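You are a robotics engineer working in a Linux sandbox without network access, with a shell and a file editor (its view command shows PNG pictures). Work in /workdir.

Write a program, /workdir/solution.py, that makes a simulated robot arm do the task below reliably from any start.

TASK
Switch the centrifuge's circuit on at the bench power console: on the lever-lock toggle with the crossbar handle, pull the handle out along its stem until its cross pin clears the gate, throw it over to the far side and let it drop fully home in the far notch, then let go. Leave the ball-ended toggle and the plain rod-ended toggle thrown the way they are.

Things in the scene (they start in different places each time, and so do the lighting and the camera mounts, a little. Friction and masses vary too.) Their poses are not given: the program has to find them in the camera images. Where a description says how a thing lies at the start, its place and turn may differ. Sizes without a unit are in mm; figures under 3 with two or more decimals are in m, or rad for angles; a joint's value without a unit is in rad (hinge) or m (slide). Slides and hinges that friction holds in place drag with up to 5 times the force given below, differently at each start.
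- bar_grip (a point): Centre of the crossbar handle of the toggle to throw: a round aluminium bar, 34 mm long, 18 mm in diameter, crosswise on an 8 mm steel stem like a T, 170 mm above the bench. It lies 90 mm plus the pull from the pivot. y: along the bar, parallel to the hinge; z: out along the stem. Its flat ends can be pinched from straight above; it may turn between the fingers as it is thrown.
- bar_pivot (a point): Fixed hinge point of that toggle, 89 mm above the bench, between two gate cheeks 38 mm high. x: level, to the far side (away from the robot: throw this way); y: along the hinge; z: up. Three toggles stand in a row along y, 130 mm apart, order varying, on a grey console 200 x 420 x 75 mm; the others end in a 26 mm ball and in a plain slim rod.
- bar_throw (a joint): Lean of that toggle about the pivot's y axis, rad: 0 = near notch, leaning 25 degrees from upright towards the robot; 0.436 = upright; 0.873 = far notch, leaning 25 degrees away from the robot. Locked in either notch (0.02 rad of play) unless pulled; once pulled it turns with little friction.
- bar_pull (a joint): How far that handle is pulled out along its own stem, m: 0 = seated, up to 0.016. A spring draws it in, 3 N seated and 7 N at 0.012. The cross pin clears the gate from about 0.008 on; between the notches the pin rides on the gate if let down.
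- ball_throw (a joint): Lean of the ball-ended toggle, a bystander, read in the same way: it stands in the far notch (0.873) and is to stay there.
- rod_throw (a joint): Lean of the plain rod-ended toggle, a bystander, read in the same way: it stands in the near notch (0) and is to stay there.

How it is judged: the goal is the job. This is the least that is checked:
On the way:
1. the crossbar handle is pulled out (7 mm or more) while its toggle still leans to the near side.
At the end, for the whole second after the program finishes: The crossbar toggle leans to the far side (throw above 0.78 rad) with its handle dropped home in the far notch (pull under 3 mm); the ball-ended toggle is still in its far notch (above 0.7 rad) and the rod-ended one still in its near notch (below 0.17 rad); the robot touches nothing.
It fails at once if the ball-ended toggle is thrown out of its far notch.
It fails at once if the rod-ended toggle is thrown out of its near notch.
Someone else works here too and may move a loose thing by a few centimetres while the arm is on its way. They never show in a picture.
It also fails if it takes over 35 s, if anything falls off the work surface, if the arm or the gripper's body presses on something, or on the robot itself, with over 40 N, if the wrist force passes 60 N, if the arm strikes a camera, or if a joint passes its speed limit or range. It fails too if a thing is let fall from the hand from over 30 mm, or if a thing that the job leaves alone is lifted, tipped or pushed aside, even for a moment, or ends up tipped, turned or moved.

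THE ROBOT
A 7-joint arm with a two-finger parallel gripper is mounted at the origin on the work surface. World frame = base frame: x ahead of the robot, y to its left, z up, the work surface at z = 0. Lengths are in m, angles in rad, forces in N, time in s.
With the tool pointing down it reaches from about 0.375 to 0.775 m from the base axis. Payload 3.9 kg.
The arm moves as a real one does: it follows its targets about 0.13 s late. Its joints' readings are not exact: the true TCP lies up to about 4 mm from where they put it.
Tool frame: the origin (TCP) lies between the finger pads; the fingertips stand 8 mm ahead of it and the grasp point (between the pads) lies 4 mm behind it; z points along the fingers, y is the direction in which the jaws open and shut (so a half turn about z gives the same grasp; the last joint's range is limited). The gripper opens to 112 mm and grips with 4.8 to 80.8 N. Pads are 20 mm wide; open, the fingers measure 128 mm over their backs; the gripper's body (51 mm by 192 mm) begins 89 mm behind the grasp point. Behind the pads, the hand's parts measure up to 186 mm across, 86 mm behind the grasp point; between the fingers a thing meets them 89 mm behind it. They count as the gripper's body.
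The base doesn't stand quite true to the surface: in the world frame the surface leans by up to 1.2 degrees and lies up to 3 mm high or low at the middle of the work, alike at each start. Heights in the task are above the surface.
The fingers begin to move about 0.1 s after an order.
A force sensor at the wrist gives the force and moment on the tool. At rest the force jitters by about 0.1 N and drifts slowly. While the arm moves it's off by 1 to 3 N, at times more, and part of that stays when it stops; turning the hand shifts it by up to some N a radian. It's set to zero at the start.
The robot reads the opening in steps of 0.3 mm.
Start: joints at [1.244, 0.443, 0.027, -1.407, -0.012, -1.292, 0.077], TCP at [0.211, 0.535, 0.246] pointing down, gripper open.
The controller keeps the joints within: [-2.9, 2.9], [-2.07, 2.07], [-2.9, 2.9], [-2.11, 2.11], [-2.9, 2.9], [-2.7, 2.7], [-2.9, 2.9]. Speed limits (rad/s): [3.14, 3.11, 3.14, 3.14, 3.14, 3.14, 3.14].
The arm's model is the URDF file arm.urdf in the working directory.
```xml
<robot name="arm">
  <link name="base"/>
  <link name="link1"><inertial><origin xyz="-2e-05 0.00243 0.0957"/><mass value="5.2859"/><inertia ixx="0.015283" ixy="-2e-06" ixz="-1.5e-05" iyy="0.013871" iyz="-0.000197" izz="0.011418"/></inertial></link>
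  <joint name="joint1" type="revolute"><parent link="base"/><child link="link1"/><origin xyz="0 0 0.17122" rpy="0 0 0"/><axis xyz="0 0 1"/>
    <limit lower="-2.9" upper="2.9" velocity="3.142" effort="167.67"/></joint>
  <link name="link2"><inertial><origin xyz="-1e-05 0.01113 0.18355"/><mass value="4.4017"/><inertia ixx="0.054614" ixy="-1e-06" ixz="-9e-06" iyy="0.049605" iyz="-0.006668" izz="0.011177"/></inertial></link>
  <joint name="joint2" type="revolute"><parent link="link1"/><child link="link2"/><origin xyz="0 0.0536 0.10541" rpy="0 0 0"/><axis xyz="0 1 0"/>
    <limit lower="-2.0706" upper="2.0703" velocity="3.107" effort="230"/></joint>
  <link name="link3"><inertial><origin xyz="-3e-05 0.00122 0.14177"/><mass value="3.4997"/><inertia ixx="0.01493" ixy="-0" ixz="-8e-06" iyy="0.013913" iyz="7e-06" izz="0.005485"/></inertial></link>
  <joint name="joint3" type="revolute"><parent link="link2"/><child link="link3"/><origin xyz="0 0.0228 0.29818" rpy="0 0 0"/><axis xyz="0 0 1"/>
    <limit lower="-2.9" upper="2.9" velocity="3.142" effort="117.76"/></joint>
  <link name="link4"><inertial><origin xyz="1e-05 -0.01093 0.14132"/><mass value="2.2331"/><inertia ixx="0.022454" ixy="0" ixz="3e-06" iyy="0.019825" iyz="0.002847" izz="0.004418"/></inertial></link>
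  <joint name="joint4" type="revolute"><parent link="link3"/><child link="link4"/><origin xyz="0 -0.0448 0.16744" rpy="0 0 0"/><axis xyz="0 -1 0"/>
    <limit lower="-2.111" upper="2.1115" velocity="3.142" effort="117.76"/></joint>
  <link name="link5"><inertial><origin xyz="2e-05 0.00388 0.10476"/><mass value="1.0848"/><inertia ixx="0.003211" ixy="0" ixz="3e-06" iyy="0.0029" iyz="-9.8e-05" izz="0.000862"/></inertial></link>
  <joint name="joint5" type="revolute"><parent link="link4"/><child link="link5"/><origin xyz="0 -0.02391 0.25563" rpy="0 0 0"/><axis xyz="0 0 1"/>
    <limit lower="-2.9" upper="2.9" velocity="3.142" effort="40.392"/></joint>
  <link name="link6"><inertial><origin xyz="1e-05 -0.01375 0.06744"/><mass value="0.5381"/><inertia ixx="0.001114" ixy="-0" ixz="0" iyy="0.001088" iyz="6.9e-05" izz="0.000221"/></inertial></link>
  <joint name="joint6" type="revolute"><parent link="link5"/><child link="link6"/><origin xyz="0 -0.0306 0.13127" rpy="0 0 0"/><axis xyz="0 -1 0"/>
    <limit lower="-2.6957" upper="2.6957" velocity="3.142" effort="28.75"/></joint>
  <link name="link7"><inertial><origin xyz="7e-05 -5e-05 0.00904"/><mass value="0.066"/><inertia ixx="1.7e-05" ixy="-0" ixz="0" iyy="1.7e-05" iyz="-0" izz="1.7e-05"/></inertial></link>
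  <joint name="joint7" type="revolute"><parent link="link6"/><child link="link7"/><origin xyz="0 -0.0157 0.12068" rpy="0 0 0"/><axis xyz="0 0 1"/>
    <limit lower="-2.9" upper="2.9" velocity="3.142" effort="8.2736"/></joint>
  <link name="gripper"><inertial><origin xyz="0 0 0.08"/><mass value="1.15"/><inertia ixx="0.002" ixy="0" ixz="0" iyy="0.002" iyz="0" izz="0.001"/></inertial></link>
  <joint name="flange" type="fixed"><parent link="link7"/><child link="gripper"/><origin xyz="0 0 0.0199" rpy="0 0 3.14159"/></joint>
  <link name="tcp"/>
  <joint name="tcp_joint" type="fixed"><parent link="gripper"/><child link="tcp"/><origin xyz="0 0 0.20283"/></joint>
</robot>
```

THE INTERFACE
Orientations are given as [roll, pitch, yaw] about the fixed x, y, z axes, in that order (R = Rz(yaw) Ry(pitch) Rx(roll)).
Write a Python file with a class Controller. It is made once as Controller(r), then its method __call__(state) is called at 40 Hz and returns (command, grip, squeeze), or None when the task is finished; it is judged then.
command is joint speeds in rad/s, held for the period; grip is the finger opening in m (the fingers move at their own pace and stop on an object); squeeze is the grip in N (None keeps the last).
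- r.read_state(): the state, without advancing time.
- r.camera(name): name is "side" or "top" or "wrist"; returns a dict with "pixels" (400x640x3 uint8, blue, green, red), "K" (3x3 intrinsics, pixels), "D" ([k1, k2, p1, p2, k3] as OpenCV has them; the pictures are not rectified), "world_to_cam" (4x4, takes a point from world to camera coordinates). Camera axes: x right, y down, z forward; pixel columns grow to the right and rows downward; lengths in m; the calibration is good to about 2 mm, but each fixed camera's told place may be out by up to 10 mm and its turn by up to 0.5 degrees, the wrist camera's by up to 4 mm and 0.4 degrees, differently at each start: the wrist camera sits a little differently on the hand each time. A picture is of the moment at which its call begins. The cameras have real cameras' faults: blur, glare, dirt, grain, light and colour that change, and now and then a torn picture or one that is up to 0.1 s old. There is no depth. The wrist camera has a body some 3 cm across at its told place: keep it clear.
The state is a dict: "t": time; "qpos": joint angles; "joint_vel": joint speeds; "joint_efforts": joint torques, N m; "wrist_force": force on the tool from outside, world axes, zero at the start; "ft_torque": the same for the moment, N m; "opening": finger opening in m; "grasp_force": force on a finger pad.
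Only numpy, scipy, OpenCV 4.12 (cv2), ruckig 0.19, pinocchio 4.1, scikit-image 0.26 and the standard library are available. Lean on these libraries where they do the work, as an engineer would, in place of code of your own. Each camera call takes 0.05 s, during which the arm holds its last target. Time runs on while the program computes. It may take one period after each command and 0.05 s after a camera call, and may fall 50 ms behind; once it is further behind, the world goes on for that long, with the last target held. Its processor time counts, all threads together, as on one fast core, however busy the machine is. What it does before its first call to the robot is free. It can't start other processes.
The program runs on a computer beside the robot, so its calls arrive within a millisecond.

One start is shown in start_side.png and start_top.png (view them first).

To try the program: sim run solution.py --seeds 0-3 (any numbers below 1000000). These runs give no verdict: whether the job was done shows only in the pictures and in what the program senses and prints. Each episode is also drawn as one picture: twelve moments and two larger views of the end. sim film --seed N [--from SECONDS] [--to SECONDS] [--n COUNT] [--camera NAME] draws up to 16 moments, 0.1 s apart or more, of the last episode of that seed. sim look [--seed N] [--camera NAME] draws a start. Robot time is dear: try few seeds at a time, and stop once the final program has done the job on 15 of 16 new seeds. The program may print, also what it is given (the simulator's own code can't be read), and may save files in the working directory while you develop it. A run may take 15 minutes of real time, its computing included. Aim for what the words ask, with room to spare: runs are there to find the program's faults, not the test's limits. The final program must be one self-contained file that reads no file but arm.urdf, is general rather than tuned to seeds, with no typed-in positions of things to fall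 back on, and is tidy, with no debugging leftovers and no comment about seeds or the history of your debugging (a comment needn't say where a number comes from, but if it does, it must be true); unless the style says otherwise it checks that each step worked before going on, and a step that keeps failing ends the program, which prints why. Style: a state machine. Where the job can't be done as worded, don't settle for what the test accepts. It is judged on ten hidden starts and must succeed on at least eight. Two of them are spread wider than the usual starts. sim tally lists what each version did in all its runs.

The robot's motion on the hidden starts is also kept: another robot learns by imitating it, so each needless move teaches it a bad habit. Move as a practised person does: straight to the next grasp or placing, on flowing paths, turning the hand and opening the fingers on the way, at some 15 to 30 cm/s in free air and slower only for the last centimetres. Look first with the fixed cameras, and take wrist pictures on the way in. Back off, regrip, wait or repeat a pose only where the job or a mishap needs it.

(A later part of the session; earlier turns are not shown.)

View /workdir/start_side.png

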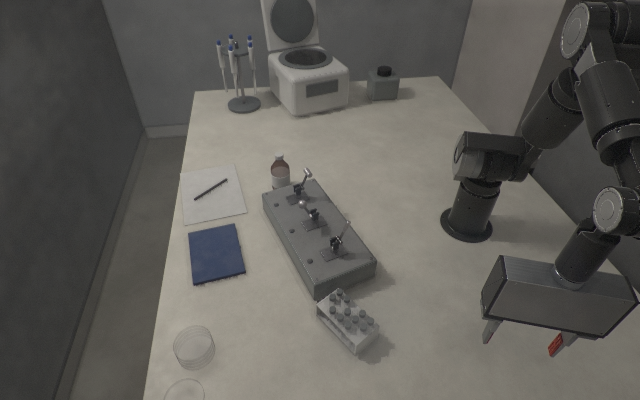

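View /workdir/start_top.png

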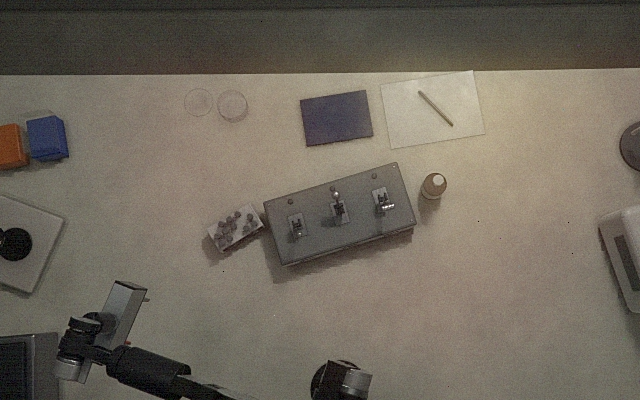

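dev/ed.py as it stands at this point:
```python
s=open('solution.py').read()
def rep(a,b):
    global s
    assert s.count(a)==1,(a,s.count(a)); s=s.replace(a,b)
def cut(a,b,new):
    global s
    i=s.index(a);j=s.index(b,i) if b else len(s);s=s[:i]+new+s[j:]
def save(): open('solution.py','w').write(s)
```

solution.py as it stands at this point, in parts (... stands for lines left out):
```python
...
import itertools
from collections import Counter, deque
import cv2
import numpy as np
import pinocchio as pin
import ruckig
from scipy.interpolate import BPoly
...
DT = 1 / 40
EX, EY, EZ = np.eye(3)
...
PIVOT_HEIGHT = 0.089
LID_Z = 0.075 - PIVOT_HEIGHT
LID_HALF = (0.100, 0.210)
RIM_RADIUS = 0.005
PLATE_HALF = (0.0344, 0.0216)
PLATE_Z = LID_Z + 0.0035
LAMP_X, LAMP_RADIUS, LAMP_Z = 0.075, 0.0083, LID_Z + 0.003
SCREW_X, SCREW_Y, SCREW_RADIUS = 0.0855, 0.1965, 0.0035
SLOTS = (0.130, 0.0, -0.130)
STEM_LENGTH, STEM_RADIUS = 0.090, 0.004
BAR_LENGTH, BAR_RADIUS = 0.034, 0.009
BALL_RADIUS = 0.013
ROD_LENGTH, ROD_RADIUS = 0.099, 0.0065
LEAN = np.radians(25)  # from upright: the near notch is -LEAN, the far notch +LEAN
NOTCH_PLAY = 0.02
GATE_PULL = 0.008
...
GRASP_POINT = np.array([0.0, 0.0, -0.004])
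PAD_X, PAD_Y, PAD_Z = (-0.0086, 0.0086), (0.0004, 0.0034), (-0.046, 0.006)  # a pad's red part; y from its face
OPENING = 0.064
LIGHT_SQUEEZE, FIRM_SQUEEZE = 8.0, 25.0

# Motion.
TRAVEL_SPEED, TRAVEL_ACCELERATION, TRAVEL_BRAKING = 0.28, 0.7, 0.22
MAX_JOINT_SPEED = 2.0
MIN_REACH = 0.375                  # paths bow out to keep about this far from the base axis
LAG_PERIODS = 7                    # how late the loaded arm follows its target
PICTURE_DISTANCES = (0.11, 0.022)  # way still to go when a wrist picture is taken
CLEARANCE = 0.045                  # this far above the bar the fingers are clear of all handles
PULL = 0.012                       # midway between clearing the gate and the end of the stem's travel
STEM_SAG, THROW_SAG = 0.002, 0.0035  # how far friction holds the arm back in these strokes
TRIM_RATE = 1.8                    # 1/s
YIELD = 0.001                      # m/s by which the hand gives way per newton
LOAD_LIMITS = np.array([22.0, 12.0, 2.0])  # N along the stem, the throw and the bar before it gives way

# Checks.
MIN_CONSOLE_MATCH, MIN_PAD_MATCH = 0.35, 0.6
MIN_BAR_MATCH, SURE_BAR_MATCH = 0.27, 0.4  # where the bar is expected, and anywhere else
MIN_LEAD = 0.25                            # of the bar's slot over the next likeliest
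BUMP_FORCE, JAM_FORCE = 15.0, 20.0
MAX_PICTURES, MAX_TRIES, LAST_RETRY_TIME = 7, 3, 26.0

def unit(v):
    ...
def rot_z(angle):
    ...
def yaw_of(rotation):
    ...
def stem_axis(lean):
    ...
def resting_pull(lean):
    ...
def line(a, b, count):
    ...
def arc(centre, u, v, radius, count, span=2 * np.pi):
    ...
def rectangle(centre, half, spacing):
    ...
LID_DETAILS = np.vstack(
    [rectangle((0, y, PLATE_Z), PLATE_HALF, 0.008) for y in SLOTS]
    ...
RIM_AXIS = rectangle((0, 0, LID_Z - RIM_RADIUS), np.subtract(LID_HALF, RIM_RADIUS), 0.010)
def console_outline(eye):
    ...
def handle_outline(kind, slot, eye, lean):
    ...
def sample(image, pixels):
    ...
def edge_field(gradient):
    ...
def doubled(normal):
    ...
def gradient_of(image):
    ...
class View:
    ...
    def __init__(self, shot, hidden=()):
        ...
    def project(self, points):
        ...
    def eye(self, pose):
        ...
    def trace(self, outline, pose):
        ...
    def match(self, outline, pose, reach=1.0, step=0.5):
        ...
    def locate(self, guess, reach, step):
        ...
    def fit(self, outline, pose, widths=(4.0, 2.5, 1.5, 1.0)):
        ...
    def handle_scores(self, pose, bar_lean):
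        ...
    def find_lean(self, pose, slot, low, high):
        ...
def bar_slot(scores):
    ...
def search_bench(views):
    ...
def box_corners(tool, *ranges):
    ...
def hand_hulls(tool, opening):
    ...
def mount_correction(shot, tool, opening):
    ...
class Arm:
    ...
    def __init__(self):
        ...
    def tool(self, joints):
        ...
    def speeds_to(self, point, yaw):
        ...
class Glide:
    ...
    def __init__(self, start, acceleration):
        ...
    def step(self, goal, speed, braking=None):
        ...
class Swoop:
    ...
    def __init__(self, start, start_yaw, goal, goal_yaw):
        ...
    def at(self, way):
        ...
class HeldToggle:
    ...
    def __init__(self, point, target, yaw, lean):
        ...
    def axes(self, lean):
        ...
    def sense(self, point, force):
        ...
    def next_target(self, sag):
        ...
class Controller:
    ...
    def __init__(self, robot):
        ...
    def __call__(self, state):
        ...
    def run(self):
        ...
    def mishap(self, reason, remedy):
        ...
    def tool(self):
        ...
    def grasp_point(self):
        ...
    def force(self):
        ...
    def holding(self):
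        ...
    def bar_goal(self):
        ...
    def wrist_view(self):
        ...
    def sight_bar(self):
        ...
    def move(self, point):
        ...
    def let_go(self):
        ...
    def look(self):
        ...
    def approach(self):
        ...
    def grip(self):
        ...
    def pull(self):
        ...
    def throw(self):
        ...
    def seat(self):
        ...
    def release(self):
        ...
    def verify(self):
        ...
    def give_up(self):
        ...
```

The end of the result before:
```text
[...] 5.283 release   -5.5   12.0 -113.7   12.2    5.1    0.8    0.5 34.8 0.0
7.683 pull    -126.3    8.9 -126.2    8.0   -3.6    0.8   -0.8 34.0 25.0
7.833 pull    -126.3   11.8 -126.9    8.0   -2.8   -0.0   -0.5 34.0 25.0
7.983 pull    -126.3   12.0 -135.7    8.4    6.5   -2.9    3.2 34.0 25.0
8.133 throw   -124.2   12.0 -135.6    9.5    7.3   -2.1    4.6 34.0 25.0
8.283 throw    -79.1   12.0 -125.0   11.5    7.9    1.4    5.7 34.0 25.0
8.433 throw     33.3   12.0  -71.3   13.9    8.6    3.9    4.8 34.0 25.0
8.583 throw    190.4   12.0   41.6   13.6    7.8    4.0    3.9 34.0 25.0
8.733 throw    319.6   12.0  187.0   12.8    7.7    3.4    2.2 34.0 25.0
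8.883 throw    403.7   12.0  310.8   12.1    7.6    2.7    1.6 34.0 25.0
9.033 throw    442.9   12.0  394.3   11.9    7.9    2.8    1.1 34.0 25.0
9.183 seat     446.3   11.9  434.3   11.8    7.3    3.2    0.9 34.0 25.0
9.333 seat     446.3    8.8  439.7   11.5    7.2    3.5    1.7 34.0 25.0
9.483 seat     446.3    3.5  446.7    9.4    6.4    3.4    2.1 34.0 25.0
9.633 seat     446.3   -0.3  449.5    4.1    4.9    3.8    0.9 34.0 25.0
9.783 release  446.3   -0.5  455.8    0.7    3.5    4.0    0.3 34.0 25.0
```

```bash
cd /workdir; PYTHONPATH=dev python3 - <<'E'
from ed import *
cut('MIN_REACH = ','# Checks.','''MIN_REACH = 0.375                    # paths bow out to keep about this far from the base axis
LAG_PERIODS = 7                      # how late the loaded arm follows its target
PICTURE_DISTANCES = (0.11, 0.022)    # way still to go when a wrist picture is taken
CLEARANCE = 0.045                    # this far above the bar the fingers are clear of all handles
PULL = 0.0115                        # between clearing the gate and the end of the stem's travel
STEM_SAG, THROW_SAG = 0.002, 0.0035  # how far the arm falls short in these strokes
TRIM_RATE = 1.8                      # 1/s
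YIELD = 0.001                        # m/s by which the hand gives way per newton
LOAD_LIMITS = np.array([22, 12, 2])  # N along the stem, the throw and the bar before it gives way

''')
save()
E
cat solution.py; awk 'length>120' solution.py
```

```bash
cd /workdir; sed -n 270,400p solution.py
```

```text
"""Switch on the lever-lock toggle with the crossbar handle.

States: look -> approach -> grip -> pull -> throw -> seat -> release -> verify.

The fixed cameras find the console and tell the handles apart by matching outlines to
the edges in their pictures; wrist pictures taken on the way in refine both. The hand
pinches the bar's flat ends from above and follows the toggle's arc, yielding to force.
"""
import itertools
from collections import Counter, deque

import cv2
import numpy as np
import pinocchio as pin
import ruckig
from scipy.interpolate import BPoly

cv2.setNumThreads(1)

DT = 1 / 40
EX, EY, EZ = np.eye(3)

# Console frame: origin at the middle toggle's pivot, x to the far side, z up.
PIVOT_HEIGHT = 0.089
LID_Z = 0.075 - PIVOT_HEIGHT
LID_HALF = (0.100, 0.210)
RIM_RADIUS = 0.005
PLATE_HALF = (0.0344, 0.0216)
PLATE_Z = LID_Z + 0.0035
LAMP_X, LAMP_RADIUS, LAMP_Z = 0.075, 0.0083, LID_Z + 0.003
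SCREW_X, SCREW_Y, SCREW_RADIUS = 0.0855, 0.1965, 0.0035
SLOTS = (0.130, 0.0, -0.130)
STEM_LENGTH, STEM_RADIUS = 0.090, 0.004
BAR_LENGTH, BAR_RADIUS = 0.034, 0.009
BALL_RADIUS = 0.013
ROD_LENGTH, ROD_RADIUS = 0.099, 0.0065
LEAN = np.radians(25)  # from upright: the near notch is -LEAN, the far notch +LEAN
NOTCH_PLAY = 0.02
GATE_PULL = 0.008

# Hand, in the tool frame.
GRASP_POINT = np.array([0.0, 0.0, -0.004])
PAD_X, PAD_Y, PAD_Z = (-0.0086, 0.0086), (0.0004, 0.0034), (-0.046, 0.006)  # a pad's red part; y from its face
OPENING = 0.064
LIGHT_SQUEEZE, FIRM_SQUEEZE = 8.0, 25.0

# Motion.
TRAVEL_SPEED, TRAVEL_ACCELERATION, TRAVEL_BRAKING = 0.28, 0.7, 0.22
MAX_JOINT_SPEED = 2.0
MIN_REACH = 0.375                    # paths bow out to keep about this far from the base axis
LAG_PERIODS = 7                      # how late the loaded arm follows its target
PICTURE_DISTANCES = (0.11, 0.022)    # way still to go when a wrist picture is taken
CLEARANCE = 0.045                    # this far above the bar the fingers are clear of all handles
PULL = 0.0115                        # between clearing the gate and the end of the stem's travel
STEM_SAG, THROW_SAG = 0.002, 0.0035  # how far the arm falls short in these strokes
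TRIM_RATE = 1.8                      # 1/s
YIELD = 0.001                        # m/s by which the hand gives way per newton
LOAD_LIMITS = np.array([22, 12, 2])  # N along the stem, the throw and the bar before it gives way

# Checks.
MIN_CONSOLE_MATCH, MIN_PAD_MATCH = 0.35, 0.6
MIN_BAR_MATCH, SURE_BAR_MATCH = 0.27, 0.4  # where the bar is expected, and anywhere else
MIN_LEAD = 0.25                            # of the bar's slot over the next likeliest
BUMP_FORCE, JAM_FORCE = 15.0, 20.0
MAX_PICTURES, MAX_TRIES, LAST_RETRY_TIME = 7, 3, 26.0


def unit(v):
    return v / np.linalg.norm(v, axis=-1, keepdims=True)


def rot_z(angle):
    return pin.rpy.rpyToMatrix(0.0, 0.0, float(angle))


def yaw_of(rotation):
    return np.arctan2(rotation[1, 0], rotation[0, 0])


def stem_axis(lean):
    return np.array([np.sin(lean), 0.0, np.cos(lean)])


def resting_pull(lean):
    """Pull of a handle that is left alone: seated in a notch, or riding on the gate."""
    return 0.0 if abs(lean) >= LEAN - NOTCH_PLAY else GATE_PULL


# ------------------------------------------------------------------ outlines
# An outline is an array of rows (point, tangent) in the console frame.

def line(a, b, count):
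    share = (np.arange(count)[:, None] + 0.5) / count
    return np.hstack([a + share * (b - a), np.tile(unit(b - a), (count, 1))])


def arc(centre, u, v, radius, count, span=2 * np.pi):
    """Arc in the plane of u and v, with its middle in the direction u."""
    angle = ((np.arange(count)[:, None] + 0.5) / count - 0.5) * span
    c, s = np.cos(angle), np.sin(angle)
    return np.hstack([centre + radius * (c * u + s * v), c * v - s * u])


def rectangle(centre, half, spacing):
    corners = np.add(centre, np.array([[1, 1, 0], [1, -1, 0], [-1, -1, 0], [-1, 1, 0]]) * (*half, 0))
    return np.vstack([line(a, b, round(np.linalg.norm(b - a) / spacing))
                      for a, b in zip(corners, np.roll(corners, -1, axis=0))])


LID_DETAILS = np.vstack(
    [rectangle((0, y, PLATE_Z), PLATE_HALF, 0.008) for y in SLOTS]
    + [arc((LAMP_X, y, LAMP_Z), EX, EY, LAMP_RADIUS, 12) for y in SLOTS]
    + [arc((x * SCREW_X, y * SCREW_Y, LID_Z), EX, EY, SCREW_RADIUS, 8) for x in (-1, 1) for y in (-1, 1)])
RIM_AXIS = rectangle((0, 0, LID_Z - RIM_RADIUS), np.subtract(LID_HALF, RIM_RADIUS), 0.010)


def console_outline(eye):
    """The lid's plates, lamps and screws, and its rounded rim as seen from eye."""
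    rim = RIM_AXIS.copy()
    outward = np.cross(EZ, rim[:, 3:])
    sight = eye - rim[:, :3]
    beyond = np.sum(sight * outward, axis=1)
    rise = np.where(beyond > 0.1 * sight[:, 2], np.pi / 4, np.arctan2(-beyond, sight[:, 2]))[:, None]
    rim[:, :3] += RIM_RADIUS * (np.cos(rise) * outward + np.sin(rise) * EZ)
    return np.vstack([rim, LID_DETAILS])


def handle_outline(kind, slot, eye, lean):
    """Silhouette of a resting handle ('bar', 'ball' or 'rod') as seen from eye."""
    pivot, axis = SLOTS[slot] * EY, stem_axis(lean)
    end = pivot + ((ROD_LENGTH if kind == "rod" else STEM_LENGTH) + resting_pull(lean)) * axis
    sight = unit(end - eye)
    across = unit(np.cross(sight, axis))
    along = np.cross(across, sight)
    root = pivot + 0.045 * axis
    neck, neck_radius = end - 0.015 * axis, STEM_RADIUS
    if kind == "ball":
        parts = [arc(end, along, across, BALL_RADIUS, 20, 1.7 * np.pi)]
    elif kind == "rod":
        parts = [arc(end, along, across, ROD_RADIUS, 10, np.pi)]
        neck, neck_radius = end, ROD_RADIUS
    else:
        flank = unit(np.cross(sight, EY))
        behind = np.cross(EY, flank)
        half = BAR_LENGTH / 2 * EY
        parts = []
        for sign in (-1, 1):
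            middle, face = end + sign * BAR_RADIUS * flank, end + sign * half
            bulge = behind if sign * (eye - face)[1] > 0 else -behind
            parts += [line(middle - half, middle + half, 10),
                      arc(face, bulge, flank, BAR_RADIUS, 5, 0.7 * np.pi)]
    count = round(8 * (along @ axis))
    if count:
        parts += [line(root + sign * STEM_RADIUS * across, neck + sign * neck_radius * across, count)
                  for sign in (-1, 1)]
    return np.vstack(parts)


# -------------------------------------------------------------------- vision

def sample(image, pixels):
    return cv2.remap(image, pixels.astype(np.float32), None, cv2.INTER_LINEAR)


def edge_field(gradient):
    """Edge direction as a doubled angle; its length is near 1 on edges well above the grain."""
    gx, gy = cv2.split(gradient)
    power = gx * gx + gy * gy
    thinned = power[::4, ::4]
    power = power + 9 * np.median(np.append(thinned[thinned > 0], np.float32(0))) + 1e-5
    return cv2.merge([(gx * gx - gy * gy) / power, 2 * gx * gy / power])


def doubled(normal):
    nx, ny = normal.T
    return np.stack([nx * nx - ny * ny, 2 * nx * ny], axis=1).astype(np.float32)


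def gradient_of(image):
    return cv2.merge([cv2.Sobel(image, -1, 1, 0, scale=1 / 8), cv2.Sobel(image, -1, 0, 1, scale=1 / 8)])


class View:
    """One picture with its calibration, prepared for matching outlines to its edges."""

    def __init__(self, shot, hidden=()):
        self.K, self.D = np.asarray(shot["K"]), np.asarray(shot["D"])
        self.from_world = pin.SE3(np.asarray(shot["world_to_cam"]))
        grey = cv2.transform(shot["pixels"].astype(np.float32), np.full((1, 3), 1 / 3))
        self.grey = np.log(cv2.GaussianBlur(grey, (0, 0), 0.7) + 0.5 * grey.mean() + 1)
        self.gradient = gradient_of(self.grey)
        self.edges = edge_field(self.gradient)
        self.clear = np.ones(grey.shape, np.uint8)
        for corners in hidden:
            cv2.fillConvexPoly(self.clear, cv2.convexHull(self.project(corners).astype(np.int32)), 0)
        self.edges = cv2.copyTo(self.edges, self.clear)

    def project(self, points):
        local = points @ self.from_world.rotation.T + self.from_world.translation
        x, y = local[..., 0] / local[..., 2], local[..., 1] / local[..., 2]
        k1, k2, p1, p2, k3 = self.D
        r2 = x * x + y * y
        radial = 1 + r2 * (k1 + r2 * (k2 + r2 * k3))
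        u = x * radial + 2 * p1 * x * y + p2 * (r2 + 2 * x * x)
        v = y * radial + 2 * p2 * x * y + p1 * (r2 + 2 * y * y)
        return np.stack([self.K[0, 0] * u + self.K[0, 2], self.K[1, 1] * v + self.K[1, 2]], axis=-1)

    def eye(self, pose):
        """The camera's place in the console frame."""
        return (self.from_world * pose).inverse().translation.copy()

    def trace(self, outline, pose):
        """Pixels of an outline, and its unit normals in the picture."""
        points = outline[:, :3] @ pose.rotation.T + pose.translation
        pixels = self.project(points)
        tangent = unit(self.project(points + 1e-4 * outline[:, 3:] @ pose.rotation.T) - pixels)
        return pixels, tangent[:, ::-1] * (1, -1)

    def match(self, outline, pose, reach=1.0, step=0.5):
        """Best agreement (up to 1) of an outline with the edges, and the pixel shift that gives it."""
        pixels, normal = self.trace(outline, pose)
        steps = np.arange(-reach, reach + step / 2, step, dtype=np.float32)
        shifts = np.stack(np.meshgrid(steps, steps), axis=-1).reshape(-1, 2)
        edges = sample(self.edges, pixels.astype(np.float32) + shifts[:, None])
        scores = edges.reshape(len(shifts), -1) @ doubled(normal).ravel()
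        best = scores.argmax()
        visible = sample(self.clear, pixels[None] + shifts[best]).sum()
        return float(scores[best] / max(visible, len(outline) / 2)), shifts[best]

    def locate(self, guess, reach, step):
        """The console's pose within reach pixels of a guess, and how well it matches."""
        outline = console_outline(self.eye(guess))
        _, shift = self.match(outline, guess, reach, step)
        pixels = self.project(guess.translation + 1e-3 * np.array([0 * EX, EX, EY]))
        move = 1e-3 * np.linalg.solve((pixels[1:] - pixels[0]).T, shift)
        pose = self.fit(outline, pin.SE3(guess.rotation, guess.translation + (*move, 0)))
        return pose, self.match(outline, pose)[0]

    def fit(self, outline, pose, widths=(4.0, 2.5, 1.5, 1.0)):
        """Refine the console's pose by drawing the outline onto ever nearer edges."""
        offsets = np.arange(-7, 7.1, 0.5)
        stiffness = 1 / np.array([1.0, 1.0, 0.004, 0.012, 0.012, 1.0]) ** 2
        for width in widths:
            pixels, normal = self.trace(outline, pose)
            probes = pixels[:, None] + offsets[:, None] * normal[:, None]
            slope = np.abs(np.einsum("nkc,nc->nk", sample(self.gradient, probes), normal))
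            quality = np.einsum("nkc,nc->nk", sample(self.edges, probes), doubled(normal))[:, 1:-1]
            left, mid, right = slope[:, :-2], slope[:, 1:-1], slope[:, 2:]
            row, col = peaks = np.nonzero((mid > left) & (mid >= right) & (quality > 0.1))
            found = offsets[col + 1] + 0.25 * (left - right)[peaks] / (left - 2 * mid + right - 1e-9)[peaks]
            trust = quality[peaks] * mid[peaks] / slope.max(axis=1)[row]

            arms = outline[:, :3] @ pose.rotation.T
            moves = np.array([np.broadcast_to(e, arms.shape) for e in np.eye(3)]
                             + [np.cross(e, arms) for e in np.eye(3)])
            moved = self.project(pose.translation + arms + 1e-5 * moves) - pixels
            jacobian = np.einsum("knc,nc->nk", moved, normal)[row] / 1e-5
            off_level = np.r_[0, 0, pose.translation[2] - PIVOT_HEIGHT, np.cross(EZ, pose.rotation[:, 2])]
            step = np.zeros(6)
            for _ in range(3):
                weight = trust * np.exp(-0.5 * ((found - jacobian @ step) / width) ** 2)
                weight *= quality[peaks] / (np.bincount(row, weight)[row] + 0.2)
                weighted = jacobian.T * weight
                step = np.linalg.solve(weighted @ jacobian + np.diag(stiffness),
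                                       weighted @ found - stiffness * off_level)
            pose = pin.SE3(pin.exp3(step[3:]) @ pose.rotation, pose.translation + step[:3])
        return pose

    def handle_scores(self, pose, bar_lean):
        """Agreement of each kind of handle (rows: bar, ball, rod) with each slot (columns)."""
        eye = self.eye(pose)
        return np.array([[self.match(handle_outline(kind, slot, eye, lean), pose)[0] for slot in range(3)]
                         for kind, lean in (("bar", bar_lean), ("ball", LEAN), ("rod", -LEAN))])

    def find_lean(self, pose, slot, low, high):
        """The bar's best agreement at any lean between low and high, and that lean."""
        eye = self.eye(pose)
        return max((self.match(handle_outline("bar", slot, eye, lean), pose)[0], lean)
                   for lean in np.arange(low, high, 0.01))


def bar_slot(scores):
    """The crossbar's slot in the likeliest order of the handles, and its lead over any other slot."""
    best = np.full(3, -np.inf)
    for order in itertools.permutations(range(3)):
        best[order[0]] = max(best[order[0]], scores[range(3), order].sum())
    second, first = np.argsort(best)[1:]
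    return int(first), best[first] - best[second]


def search_bench(views):
    """Rough console pose: the place and turn at which the views best show the outline of its lid."""
    cell, margin = 0.004, 60
    xs, ys = np.arange(0.08, 1.08, cell), np.arange(-0.7, 0.7, cell)
    plane = np.dstack(np.broadcast_arrays(xs, ys[:, None], PIVOT_HEIGHT + LID_Z))
    fields = [cv2.GaussianBlur(edge_field(gradient_of(sample(view.grey, view.project(plane)))), (0, 0), 1)
              for view in views]
    lid = rectangle((0, 0, 0), LID_HALF, 0.016)
    rows, cols = len(ys) - 2 * margin, len(xs) - 2 * margin
    camera_error = np.ones((9, 9), np.uint8)
    best_score, best_pose = -np.inf, None
    for yaw in np.radians(np.arange(-70, 71, 2)):
        turn = rot_z(yaw)
        cells = np.rint(lid[:, :3] @ turn[:2].T / cell).astype(int) + margin
        total = np.zeros((rows, cols), np.float32)
        for field in fields:
            lengthwise = cv2.transform(field, doubled(turn[None, :2, 0]))
            crosswise = -lengthwise
            score = np.zeros_like(total)
            for (i, j), long_side in zip(cells, np.abs(lid[:, 4]) > 0.5):
                score += (lengthwise if long_side else crosswise)[j:j + rows, i:i + cols]
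            total += cv2.dilate(score, camera_error)
        _, peak, _, (i, j) = cv2.minMaxLoc(cv2.GaussianBlur(total, (0, 0), 1))
        if peak > best_score:
            best_score = peak
            best_pose = pin.SE3(turn, np.array([xs[i + margin], ys[j + margin], PIVOT_HEIGHT]))
    return best_pose


def box_corners(tool, *ranges):
    return np.array(list(itertools.product(*ranges))) @ tool.rotation.T + tool.translation


def hand_hulls(tool, opening):
    """Corner points of boxes around the fingers and the gripper's body, which hide the scene."""
< truncated lines 326-404 >
...osition[0]


class Swoop:
    """Path that passes over the handles and bends down onto the goal, the hand turning on the way."""

    def __init__(self, start, start_yaw, goal, goal_yaw):
        above = np.r_[goal[:2], max(start[2], goal[2] + min(0.11, np.linalg.norm(goal - start)))]
        controls = np.array([start, above, above, (above + goal) / 2, goal])
        self.points = BPoly(controls[:, None], [0, 1])(np.linspace(0, 1, 400))
        radii = np.linalg.norm(self.points[:, :2], axis=1)
        bow = max(min(MIN_REACH, radii[0], radii[-1]) - radii.min(), 0) * unit(self.points[radii.argmin(), :2])
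        crossed = np.linalg.norm(self.points[:, :2] - start[:2], axis=1)
        self.points[:, :2] += np.sin(np.pi * crossed / max(crossed[-1], 1e-6))[:, None] * bow
        self.way = np.r_[0, np.cumsum(np.linalg.norm(np.diff(self.points, axis=0), axis=1))]
        self.length = self.way[-1]
        self.yaws = start_yaw, goal_yaw

    def at(self, way):
        """Position and yaw at a distance along the path."""
        share = np.clip(way / (0.8 * self.length), 0, 1)
        return np.r_[[np.interp(way, self.way, column) for column in self.points.T],
                     np.interp(share * (2 - share), (0, 1), self.yaws)]


class HeldToggle:
    """Leads the gripped bar to a wanted lean and pull, reckoned from where it was gripped.

    The arm falls short under load, so its target runs ahead by the expected sag and is trimmed
    by what the joints read, as long as the loads stay within their limits. Beyond them it gives way.
    """

    def __init__(self, point, target, yaw, lean):
        self.turn = rot_z(yaw)
        self.lean = self.wanted_lean = lean
        self.pull = self.wanted_pull = resting_pull(lean)
        self.pivot = point - (STEM_LENGTH + self.pull) * self.axes(lean)[0]
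        self.trim = self.axes(lean) @ (target - point)
        self.loads, self.sag = np.zeros(3), np.zeros(3)
        self.wanted = deque(maxlen=LAG_PERIODS)

    def axes(self, lean):
        """Rows: out along the stem, along the throw, along the bar."""
        return np.array([stem_axis(lean), np.cross(EY, stem_axis(lean)), EY]) @ self.turn.T

    def sense(self, point, force):
        """Read the lean and pull, and the loads that the hand puts on the bar."""
        x, _, z = (point - self.pivot) @ self.turn
        self.lean, self.pull = np.arctan2(x, z), np.hypot(x, z) - STEM_LENGTH
        self.loads = -self.axes(self.lean) @ force

    def next_target(self, sag):
        """The hand's next target, given the stroke's expected sag in the console frame."""
        self.sag += 0.2 * (self.turn @ sag - self.sag)
        self.wanted.append((self.wanted_pull, self.wanted_lean))
        due_pull, due_lean = self.wanted[0]
        shortfall = np.array([due_pull - self.pull, (due_lean - self.lean) * STEM_LENGTH, 0])
        rate = np.clip(TRIM_RATE * shortfall, YIELD * (-LOAD_LIMITS - self.loads), YIELD * (LOAD_LIMITS - self.loads))
        self.trim = np.clip(self.trim + DT * rate, -0.012, 0.012)
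        reach = self.trim + (STEM_LENGTH + self.wanted_pull, 0, 0)
        return self.pivot + self.sag + reach @ self.axes(self.wanted_lean)


# ------------------------------------------------------------- state machine

class Controller:
    """Each state is a generator: it yields one command per period and returns the next state."""

    def __init__(self, robot):
        self.robot = robot
        self.arm = Arm()
        self.state = None
        self.forces = deque(maxlen=3)
        self.force_zero = np.zeros(3)
        self.mount = np.eye(4)
        self.console, self.slot, self.bar_lean = None, None, -LEAN
        self.point, self.yaw = None, None  # the hand's target
        self.fingers = (OPENING, LIGHT_SQUEEZE)
        self.toggle, self.seated = None, False
        self.far_lean = LEAN + NOTCH_PLAY / 2
        self.mishaps = Counter()
        self.machine = self.run()

    def __call__(self, state):
        self.state = state
        self.forces.append(state["wrist_force"])
        if self.toggle:
            self.toggle.sense(self.grasp_point(), self.force())
        return next(self.machine, None)

    def run(self):
        self.arm.target = np.array(self.state["qpos"])
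        self.point, self.yaw = self.grasp_point(), yaw_of(self.tool().rotation)
        step = self.look
        while step is not None:
            step = yield from step()

    def mishap(self, reason, remedy):
        """The state that deals with a failed check, until the same check has failed too often."""
        self.mishaps[reason] += 1
        if self.mishaps[reason] < MAX_TRIES and self.state["t"] < LAST_RETRY_TIME:
            print(f"Trying again: {reason}.")
            return remedy
        print(f"Giving up: {reason}.")
        return self.give_up

    # Senses

    def tool(self):
        return self.arm.tool(self.state["qpos"])

    def grasp_point(self):
        return self.tool().act(GRASP_POINT)

    def force(self):
        return np.mean(self.forces, axis=0) - self.force_zero

    def holding(self):
        return abs(self.state["opening"] - BAR_LENGTH) < 0.003 and self.state["grasp_force"] > 3

    def bar_goal(self):
        """Position and yaw for gripping the bar."""
        reach = STEM_LENGTH + resting_pull(self.bar_lean)
        centre = SLOTS[self.slot] * EY + reach * stem_axis(self.bar_lean)
        return np.r_[self.console.act(centre), yaw_of(self.console.rotation)]

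    def wrist_view(self):
        """A wrist picture and the console's pose in it, or None for the pose if it doesn't match."""
        shot = self.robot.camera("wrist")
        view = View({**shot, "world_to_cam": self.mount @ shot["world_to_cam"]},
                    hand_hulls(self.tool(), self.state["opening"]))
        pose, match = view.locate(self.console, reach=40, step=2)
        return view, pose if match > MIN_CONSOLE_MATCH else None

    def sight_bar(self):
        """Update the console's pose and the bar's slot from a wrist picture, if it is clear about them."""
        view, pose = self.wrist_view()
        if pose is None:
            return False
        slot, lead = bar_slot(view.handle_scores(pose, self.bar_lean))
        eye = view.eye(pose)
        bar = handle_outline("bar", slot, eye, self.bar_lean)
        pose = view.fit(np.vstack([console_outline(eye), bar, bar]), pose, widths=(2.0, 1.0))
        if lead < (MIN_LEAD if slot == self.slot else 2 * MIN_LEAD) or view.match(bar, pose)[0] < MIN_BAR_MATCH:
            return False
        self.console, self.slot = pose, slot
        return True

    # Commands

    def move(self, point):
        self.point = point
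        return (self.arm.speeds_to(point, self.yaw), *self.fingers)

    def let_go(self):
        """Open the fingers and rise clear of the handles. Returns whether the fingers opened."""
        self.fingers = (OPENING, FIRM_SQUEEZE)
        deadline = self.state["t"] + 1.5
        while self.state["opening"] < BAR_LENGTH + 0.002:
            if self.state["t"] > deadline:
                return False
            yield self.move(self.point)
        self.toggle = None
        rise, goal = Glide(self.point, TRAVEL_ACCELERATION), self.point + CLEARANCE * EZ
        while not rise.arrived:
            yield self.move(rise.step(goal, TRAVEL_SPEED))
        for _ in range(LAG_PERIODS):
            yield self.move(goal)
        return True

    # States

    def look(self):
        """Find the console and the crossbar with the fixed cameras."""
        views = [View(self.robot.camera(name)) for name in ("top", "side")]
        rough = search_bench(views)
        self.mount = mount_correction(self.robot.camera("wrist"), self.tool(), self.state["opening"])
        sightings = [(view, *view.locate(rough, reach=10, step=1)) for view in views]
        found = [(view, pose) for view, pose, match in sightings if match > MIN_CONSOLE_MATCH]
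        if not found:
            yield self.move(self.point)
            return self.mishap("the fixed cameras don't show the console", self.look)
        self.console = pin.SE3.Interpolate(found[0][1], found[-1][1], 0.5)
        self.slot, _ = bar_slot(sum(view.handle_scores(pose, self.bar_lean) for view, pose in found))
        return self.approach

    def approach(self):
        """Swoop onto the bar, staying clear of the handles until the wrist camera has confirmed it."""
        planned = self.bar_goal()
        path = Swoop(self.point, self.yaw, planned[:3], planned[3])
        progress, correction = Glide(0.0, TRAVEL_ACCELERATION), Glide(np.zeros(4), 0.3)
        pictures = deque(PICTURE_DISTANCES)
        left, confirmed, misses = path.length, False, 0
        deadline = self.state["t"] + 10.0
        while not (confirmed and correction.arrived and left < 1e-4):
            if misses == MAX_PICTURES or self.state["t"] > deadline:
                return self.mishap("the wrist camera doesn't confirm the crossbar", self.look)
            if pictures and left < pictures[0]:
                pictures.popleft()
                expected = self.bar_goal()
                if self.sight_bar():
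                    if confirmed and np.linalg.norm((self.bar_goal() - expected)[:3]) > 0.010:
                        pictures.appendleft(left)  # two pictures disagree: the next one decides
                    confirmed = True
                elif not confirmed:
                    misses += 1
                    pictures.appendleft(max(left - 0.02, CLEARANCE + 0.001))
                elif left > 0.012:
                    pictures.append(left - 0.01)
            change = self.bar_goal() - planned
            offset = correction.step(change, 0.2)
            lined_up = confirmed and np.linalg.norm((change - offset)[:2]) < max(0.010, left / 4)
            stop = 0.0 if lined_up or left > PICTURE_DISTANCES[0] else min(CLEARANCE, path.length)
            way = progress.step(path.length - stop, TRAVEL_SPEED, TRAVEL_ACCELERATION if stop else TRAVEL_BRAKING)
            left = path.length - way
            *point, self.yaw = path.at(way) + offset
            yield self.move(np.array(point))
            if np.linalg.norm(self.force()) > BUMP_FORCE:
                yield from self.let_go()
                return self.mishap("the hand met something on the way in", self.approach)
        return self.grip

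    def grip(self):
        """Close lightly on the bar's ends, let the hand centre itself, then squeeze."""
        shut, along_bar = BAR_LENGTH - 0.010, rot_z(self.yaw) @ EY
        self.fingers = (shut, LIGHT_SQUEEZE)
        deadline = self.state["t"] + 2.5
        while self.state["t"] < deadline:
            if self.state["opening"] > BAR_LENGTH + 0.012:
                self.force_zero += self.force()
            sideways = self.force() @ along_bar
            if self.holding() and abs(sideways) < LIGHT_SQUEEZE:
                self.fingers = (shut, FIRM_SQUEEZE)
                if self.state["grasp_force"] > FIRM_SQUEEZE / 2:
                    self.toggle = HeldToggle(self.grasp_point(), self.point, self.yaw, self.bar_lean)
                    return self.pull
            yield self.move(self.point + DT * YIELD * sideways * along_bar)
        yield from self.let_go()
        return self.mishap("the fingers didn't close on the bar's ends", self.approach)

    def pull(self):
        """Draw the handle out along its stem until the cross pin is clear of the gate."""
        toggle = self.toggle
        draw = Glide(toggle.wanted_pull, 0.3)
        deadline = self.state["t"] + 2.5
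        while self.holding() and self.state["t"] < deadline:
            if draw.arrived and toggle.pull > GATE_PULL + 0.001:
                return self.throw
            toggle.wanted_pull = draw.step(PULL, 0.04)
            yield self.move(toggle.next_target(STEM_SAG * stem_axis(toggle.lean)))
        return self.mishap("the handle didn't come out with the hand", self.release)

    def throw(self):
        """Swing the handle over until it stands above the far notch."""
        toggle = self.toggle
        swing = Glide(toggle.wanted_lean, 3.0)
        deadline = self.state["t"] + 3.5
        while self.holding() and toggle.loads[1] < JAM_FORCE:
            short, late = self.far_lean - toggle.lean, self.state["t"] > deadline
            at_stop = short < 3 * NOTCH_PLAY and (late or toggle.loads[1] > 0.75 * LOAD_LIMITS[1])
            if swing.arrived and (short < NOTCH_PLAY or at_stop):
                return self.seat
            if late:
                break
            toggle.wanted_lean = swing.step(self.far_lean, 1.1, braking=2.0)
            yield self.move(toggle.next_target(THROW_SAG * EX))
        return self.mishap("the handle didn't go over with the hand", self.release)

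    def seat(self):
        """Let the handle down along its stem until it is home in the notch."""
        toggle = self.toggle
        lower = Glide(toggle.wanted_pull, 0.3)
        deadline = self.state["t"] + 2.5
        while self.holding():
            tension, in_notch = toggle.loads[0], toggle.pull < GATE_PULL / 2
            if toggle.pull < 0.001 or (in_notch and lower.arrived and tension < 0):
                self.seated = True
                return self.release
            if self.state["t"] > deadline or (tension < -6 and not in_notch):
                self.far_lean += NOTCH_PLAY
                return self.mishap("the cross pin didn't drop into the far notch", self.pull)
            toggle.wanted_pull = lower.step(-0.0005, 0.035)
            yield self.move(toggle.next_target(THROW_SAG * EX - 1.5 * STEM_SAG * stem_axis(LEAN)))
        return self.mishap("the bar slipped from the fingers", self.release)

    def release(self):
        """Let go of the bar and rise clear of it."""
        if (yield from self.let_go()):
            return self.verify
        return self.mishap("the fingers don't open", self.release)

    def verify(self):
        """See that the bar stands in the far notch; if it rests elsewhere, take hold of it there."""
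        view, pose = self.wrist_view()
        if pose is not None:
            match, _ = view.find_lean(pose, self.slot, LEAN - NOTCH_PLAY / 2, LEAN + 2 * NOTCH_PLAY)
            if match > (MIN_BAR_MATCH if self.seated else SURE_BAR_MATCH):
                print("Done: the crossbar toggle stands in its far notch.")
                return None
            match, lean = view.find_lean(pose, self.slot, -LEAN - NOTCH_PLAY, LEAN - NOTCH_PLAY)
            if match > SURE_BAR_MATCH and not self.seated:
                self.console, self.bar_lean = pose, lean if lean > 3 * NOTCH_PLAY - LEAN else -LEAN
                return self.mishap("the toggle is short of its far notch", self.approach)
        yield self.move(self.point)
        return self.mishap("the wrist camera doesn't show where the crossbar stands", self.verify)

    def give_up(self):
        """End with the hand off the toggle."""
        if self.toggle:
            yield from self.let_go()
```

```text
        """Agreement of each kind of handle (rows: bar, ball, rod) with each slot (columns)."""
        eye = self.eye(pose)
        return np.array([[self.match(handle_outline(kind, slot, eye, lean), pose)[0] for slot in range(3)]
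                         for kind, lean in (("bar", bar_lean), ("ball", LEAN), ("rod", -LEAN))])

    def find_lean(self, pose, slot, low, high):
        """The bar's best agreement at any lean between low and high, and that lean."""
        eye = self.eye(pose)
        return max((self.match(handle_outline("bar", slot, eye, lean), pose)[0], lean)
                   for lean in np.arange(low, high, 0.01))


def bar_slot(scores):
    """The crossbar's slot in the likeliest order of the handles, and its lead over any other slot."""
    best = np.full(3, -np.inf)
    for order in itertools.permutations(range(3)):
        best[order[0]] = max(best[order[0]], scores[range(3), order].sum())
    second, first = np.argsort(best)[1:]
    return int(first), best[first] - best[second]


def search_bench(views):
    """Rough console pose: the place and turn at which the views best show the outline of its lid."""
    cell, margin = 0.004, 60
    xs, ys = np.arange(0.08, 1.08, cell), np.arange(-0.7, 0.7, cell)
    plane = np.dstack(np.broadcast_arrays(xs, ys[:, None], PIVOT_HEIGHT + LID_Z))
    fields = [cv2.GaussianBlur(edge_field(gradient_of(sample(view.grey, view.project(plane)))), (0, 0), 1)
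              for view in views]
    lid = rectangle((0, 0, 0), LID_HALF, 0.016)
    rows, cols = len(ys) - 2 * margin, len(xs) - 2 * margin
    camera_error = np.ones((9, 9), np.uint8)
    best_score, best_pose = -np.inf, None
    for yaw in np.radians(np.arange(-70, 71, 2)):
        turn = rot_z(yaw)
        cells = np.rint(lid[:, :3] @ turn[:2].T / cell).astype(int) + margin
        total = np.zeros((rows, cols), np.float32)
        for field in fields:
            lengthwise = cv2.transform(field, doubled(turn[None, :2, 0]))
            crosswise = -lengthwise
            score = np.zeros_like(total)
            for (i, j), long_side in zip(cells, np.abs(lid[:, 4]) > 0.5):
                score += (lengthwise if long_side else crosswise)[j:j + rows, i:i + cols]
            total += cv2.dilate(score, camera_error)
        _, peak, _, (i, j) = cv2.minMaxLoc(cv2.GaussianBlur(total, (0, 0), 1))
        if peak > best_score:
            best_score = peak
            best_pose = pin.SE3(turn, np.array([xs[i + margin], ys[j + margin], PIVOT_HEIGHT]))
    return best_pose


def box_corners(tool, *ranges):
    return np.array(list(itertools.product(*ranges))) @ tool.rotation.T + tool.translation


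def hand_hulls(tool, opening):
    """Corner points of boxes around the fingers and the gripper's body, which hide the scene."""
    hulls = [box_corners(tool, (-0.028, 0.028), (-0.10, 0.10), (-0.16, -0.088))]
    for sign in (-1, 1):
        inner = sign * (opening / 2 - 0.004)
        hulls += [box_corners(tool, (-0.014, 0.014), (inner, inner + sign * 0.020), (-0.05, 0.011)),
                  box_corners(tool, (-0.018, 0.018), (inner, inner + sign * 0.035), (-0.09, -0.03))]
    return hulls


def mount_correction(shot, tool, opening):
    """Shift of the wrist camera that puts the red finger pads where the picture shows them."""
    zoom, border, reach = 3, 4, 9
    view = View(shot)
    _, green, red = cv2.split(cv2.GaussianBlur(shot["pixels"].astype(np.float32), (0, 0), 0.7))
    redness = (red - green) / (red + green + 8)
    score = 0
    for sign in (-1, 1):
        pad = box_corners(tool, PAD_X, sign * np.add(PAD_Y, opening / 2), PAD_Z)
        pixels = view.project(pad)
        low, high = pixels.min(axis=0).astype(int) - border, pixels.max(axis=0).astype(int) + border + 1
        mask = np.zeros((high - low)[::-1] * zoom, np.float32)
        cv2.fillConvexPoly(mask, cv2.convexHull(((pixels - low + 0.5) * zoom).astype(np.int32)), 1)
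        patch = redness[low[1] - reach:high[1] + reach, low[0] - reach:high[0] + reach]
        score += cv2.matchTemplate(cv2.resize(patch, None, fx=zoom, fy=zoom), mask, cv2.TM_CCOEFF_NORMED) / 2
    _, peak, _, place = cv2.minMaxLoc(score)
    correction = np.eye(4)
    if peak > MIN_PAD_MATCH:
        depth = view.from_world.act(pad.mean(axis=0))[2]
        correction[:2, 3] = (np.array(place) / zoom - reach) * depth / view.K[0, 0]
    return correction


# -------------------------------------------------------------------- motion

class Arm:
    """Turns targets for the grasp point and the yaw of the upright hand into joint speeds."""

    def __init__(self):
        self.model = pin.buildModelFromUrdf("arm.urdf")
        self.data = self.model.createData()
        self.tcp = self.model.getFrameId("tcp")
        self.target = None

    def tool(self, joints):
        pin.framesForwardKinematics(self.model, self.data, np.asarray(joints))
        return self.data.oMf[self.tcp].copy()

    def speeds_to(self, point, yaw):
        rotation = pin.rpy.rpyToMatrix(np.pi, 0.0, float(yaw))
        tool = self.tool(self.target)
        error = np.r_[point - rotation @ GRASP_POINT - tool.translation, pin.log3(rotation @ tool.rotation.T)]
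        jacobian = pin.computeFrameJacobian(self.model, self.data, self.target, self.tcp, pin.LOCAL_WORLD_ALIGNED)
        step = jacobian.T @ np.linalg.solve(jacobian @ jacobian.T + 1e-5 * np.eye(6), error)
        step /= max(1.0, np.abs(step).max() / (MAX_JOINT_SPEED * DT))
        step = np.clip(step, self.model.lowerPositionLimit + 0.02 - self.target,
                       self.model.upperPositionLimit - 0.02 - self.target)
        self.target = self.target + step
        return step / DT


class Glide:
    """Jerk-limited motion of some coordinates to a goal that may change on the way."""

    def __init__(self, start, acceleration):
        self.size, self.acceleration = np.size(start), acceleration
        self.planner = ruckig.Ruckig(self.size, DT)
        self.input, self.output = ruckig.InputParameter(self.size), ruckig.OutputParameter(self.size)
        self.input.current_position = np.atleast_1d(start).tolist()
        self.input.max_acceleration = [acceleration] * self.size
        self.input.max_jerk = [10 * acceleration] * self.size
        self.arrived = False

    def step(self, goal, speed, braking=None):
        """The next position. Braking, if given, limits negative acceleration."""
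        self.input.target_position = np.atleast_1d(goal).tolist()
        self.input.max_velocity = [speed] * self.size
```

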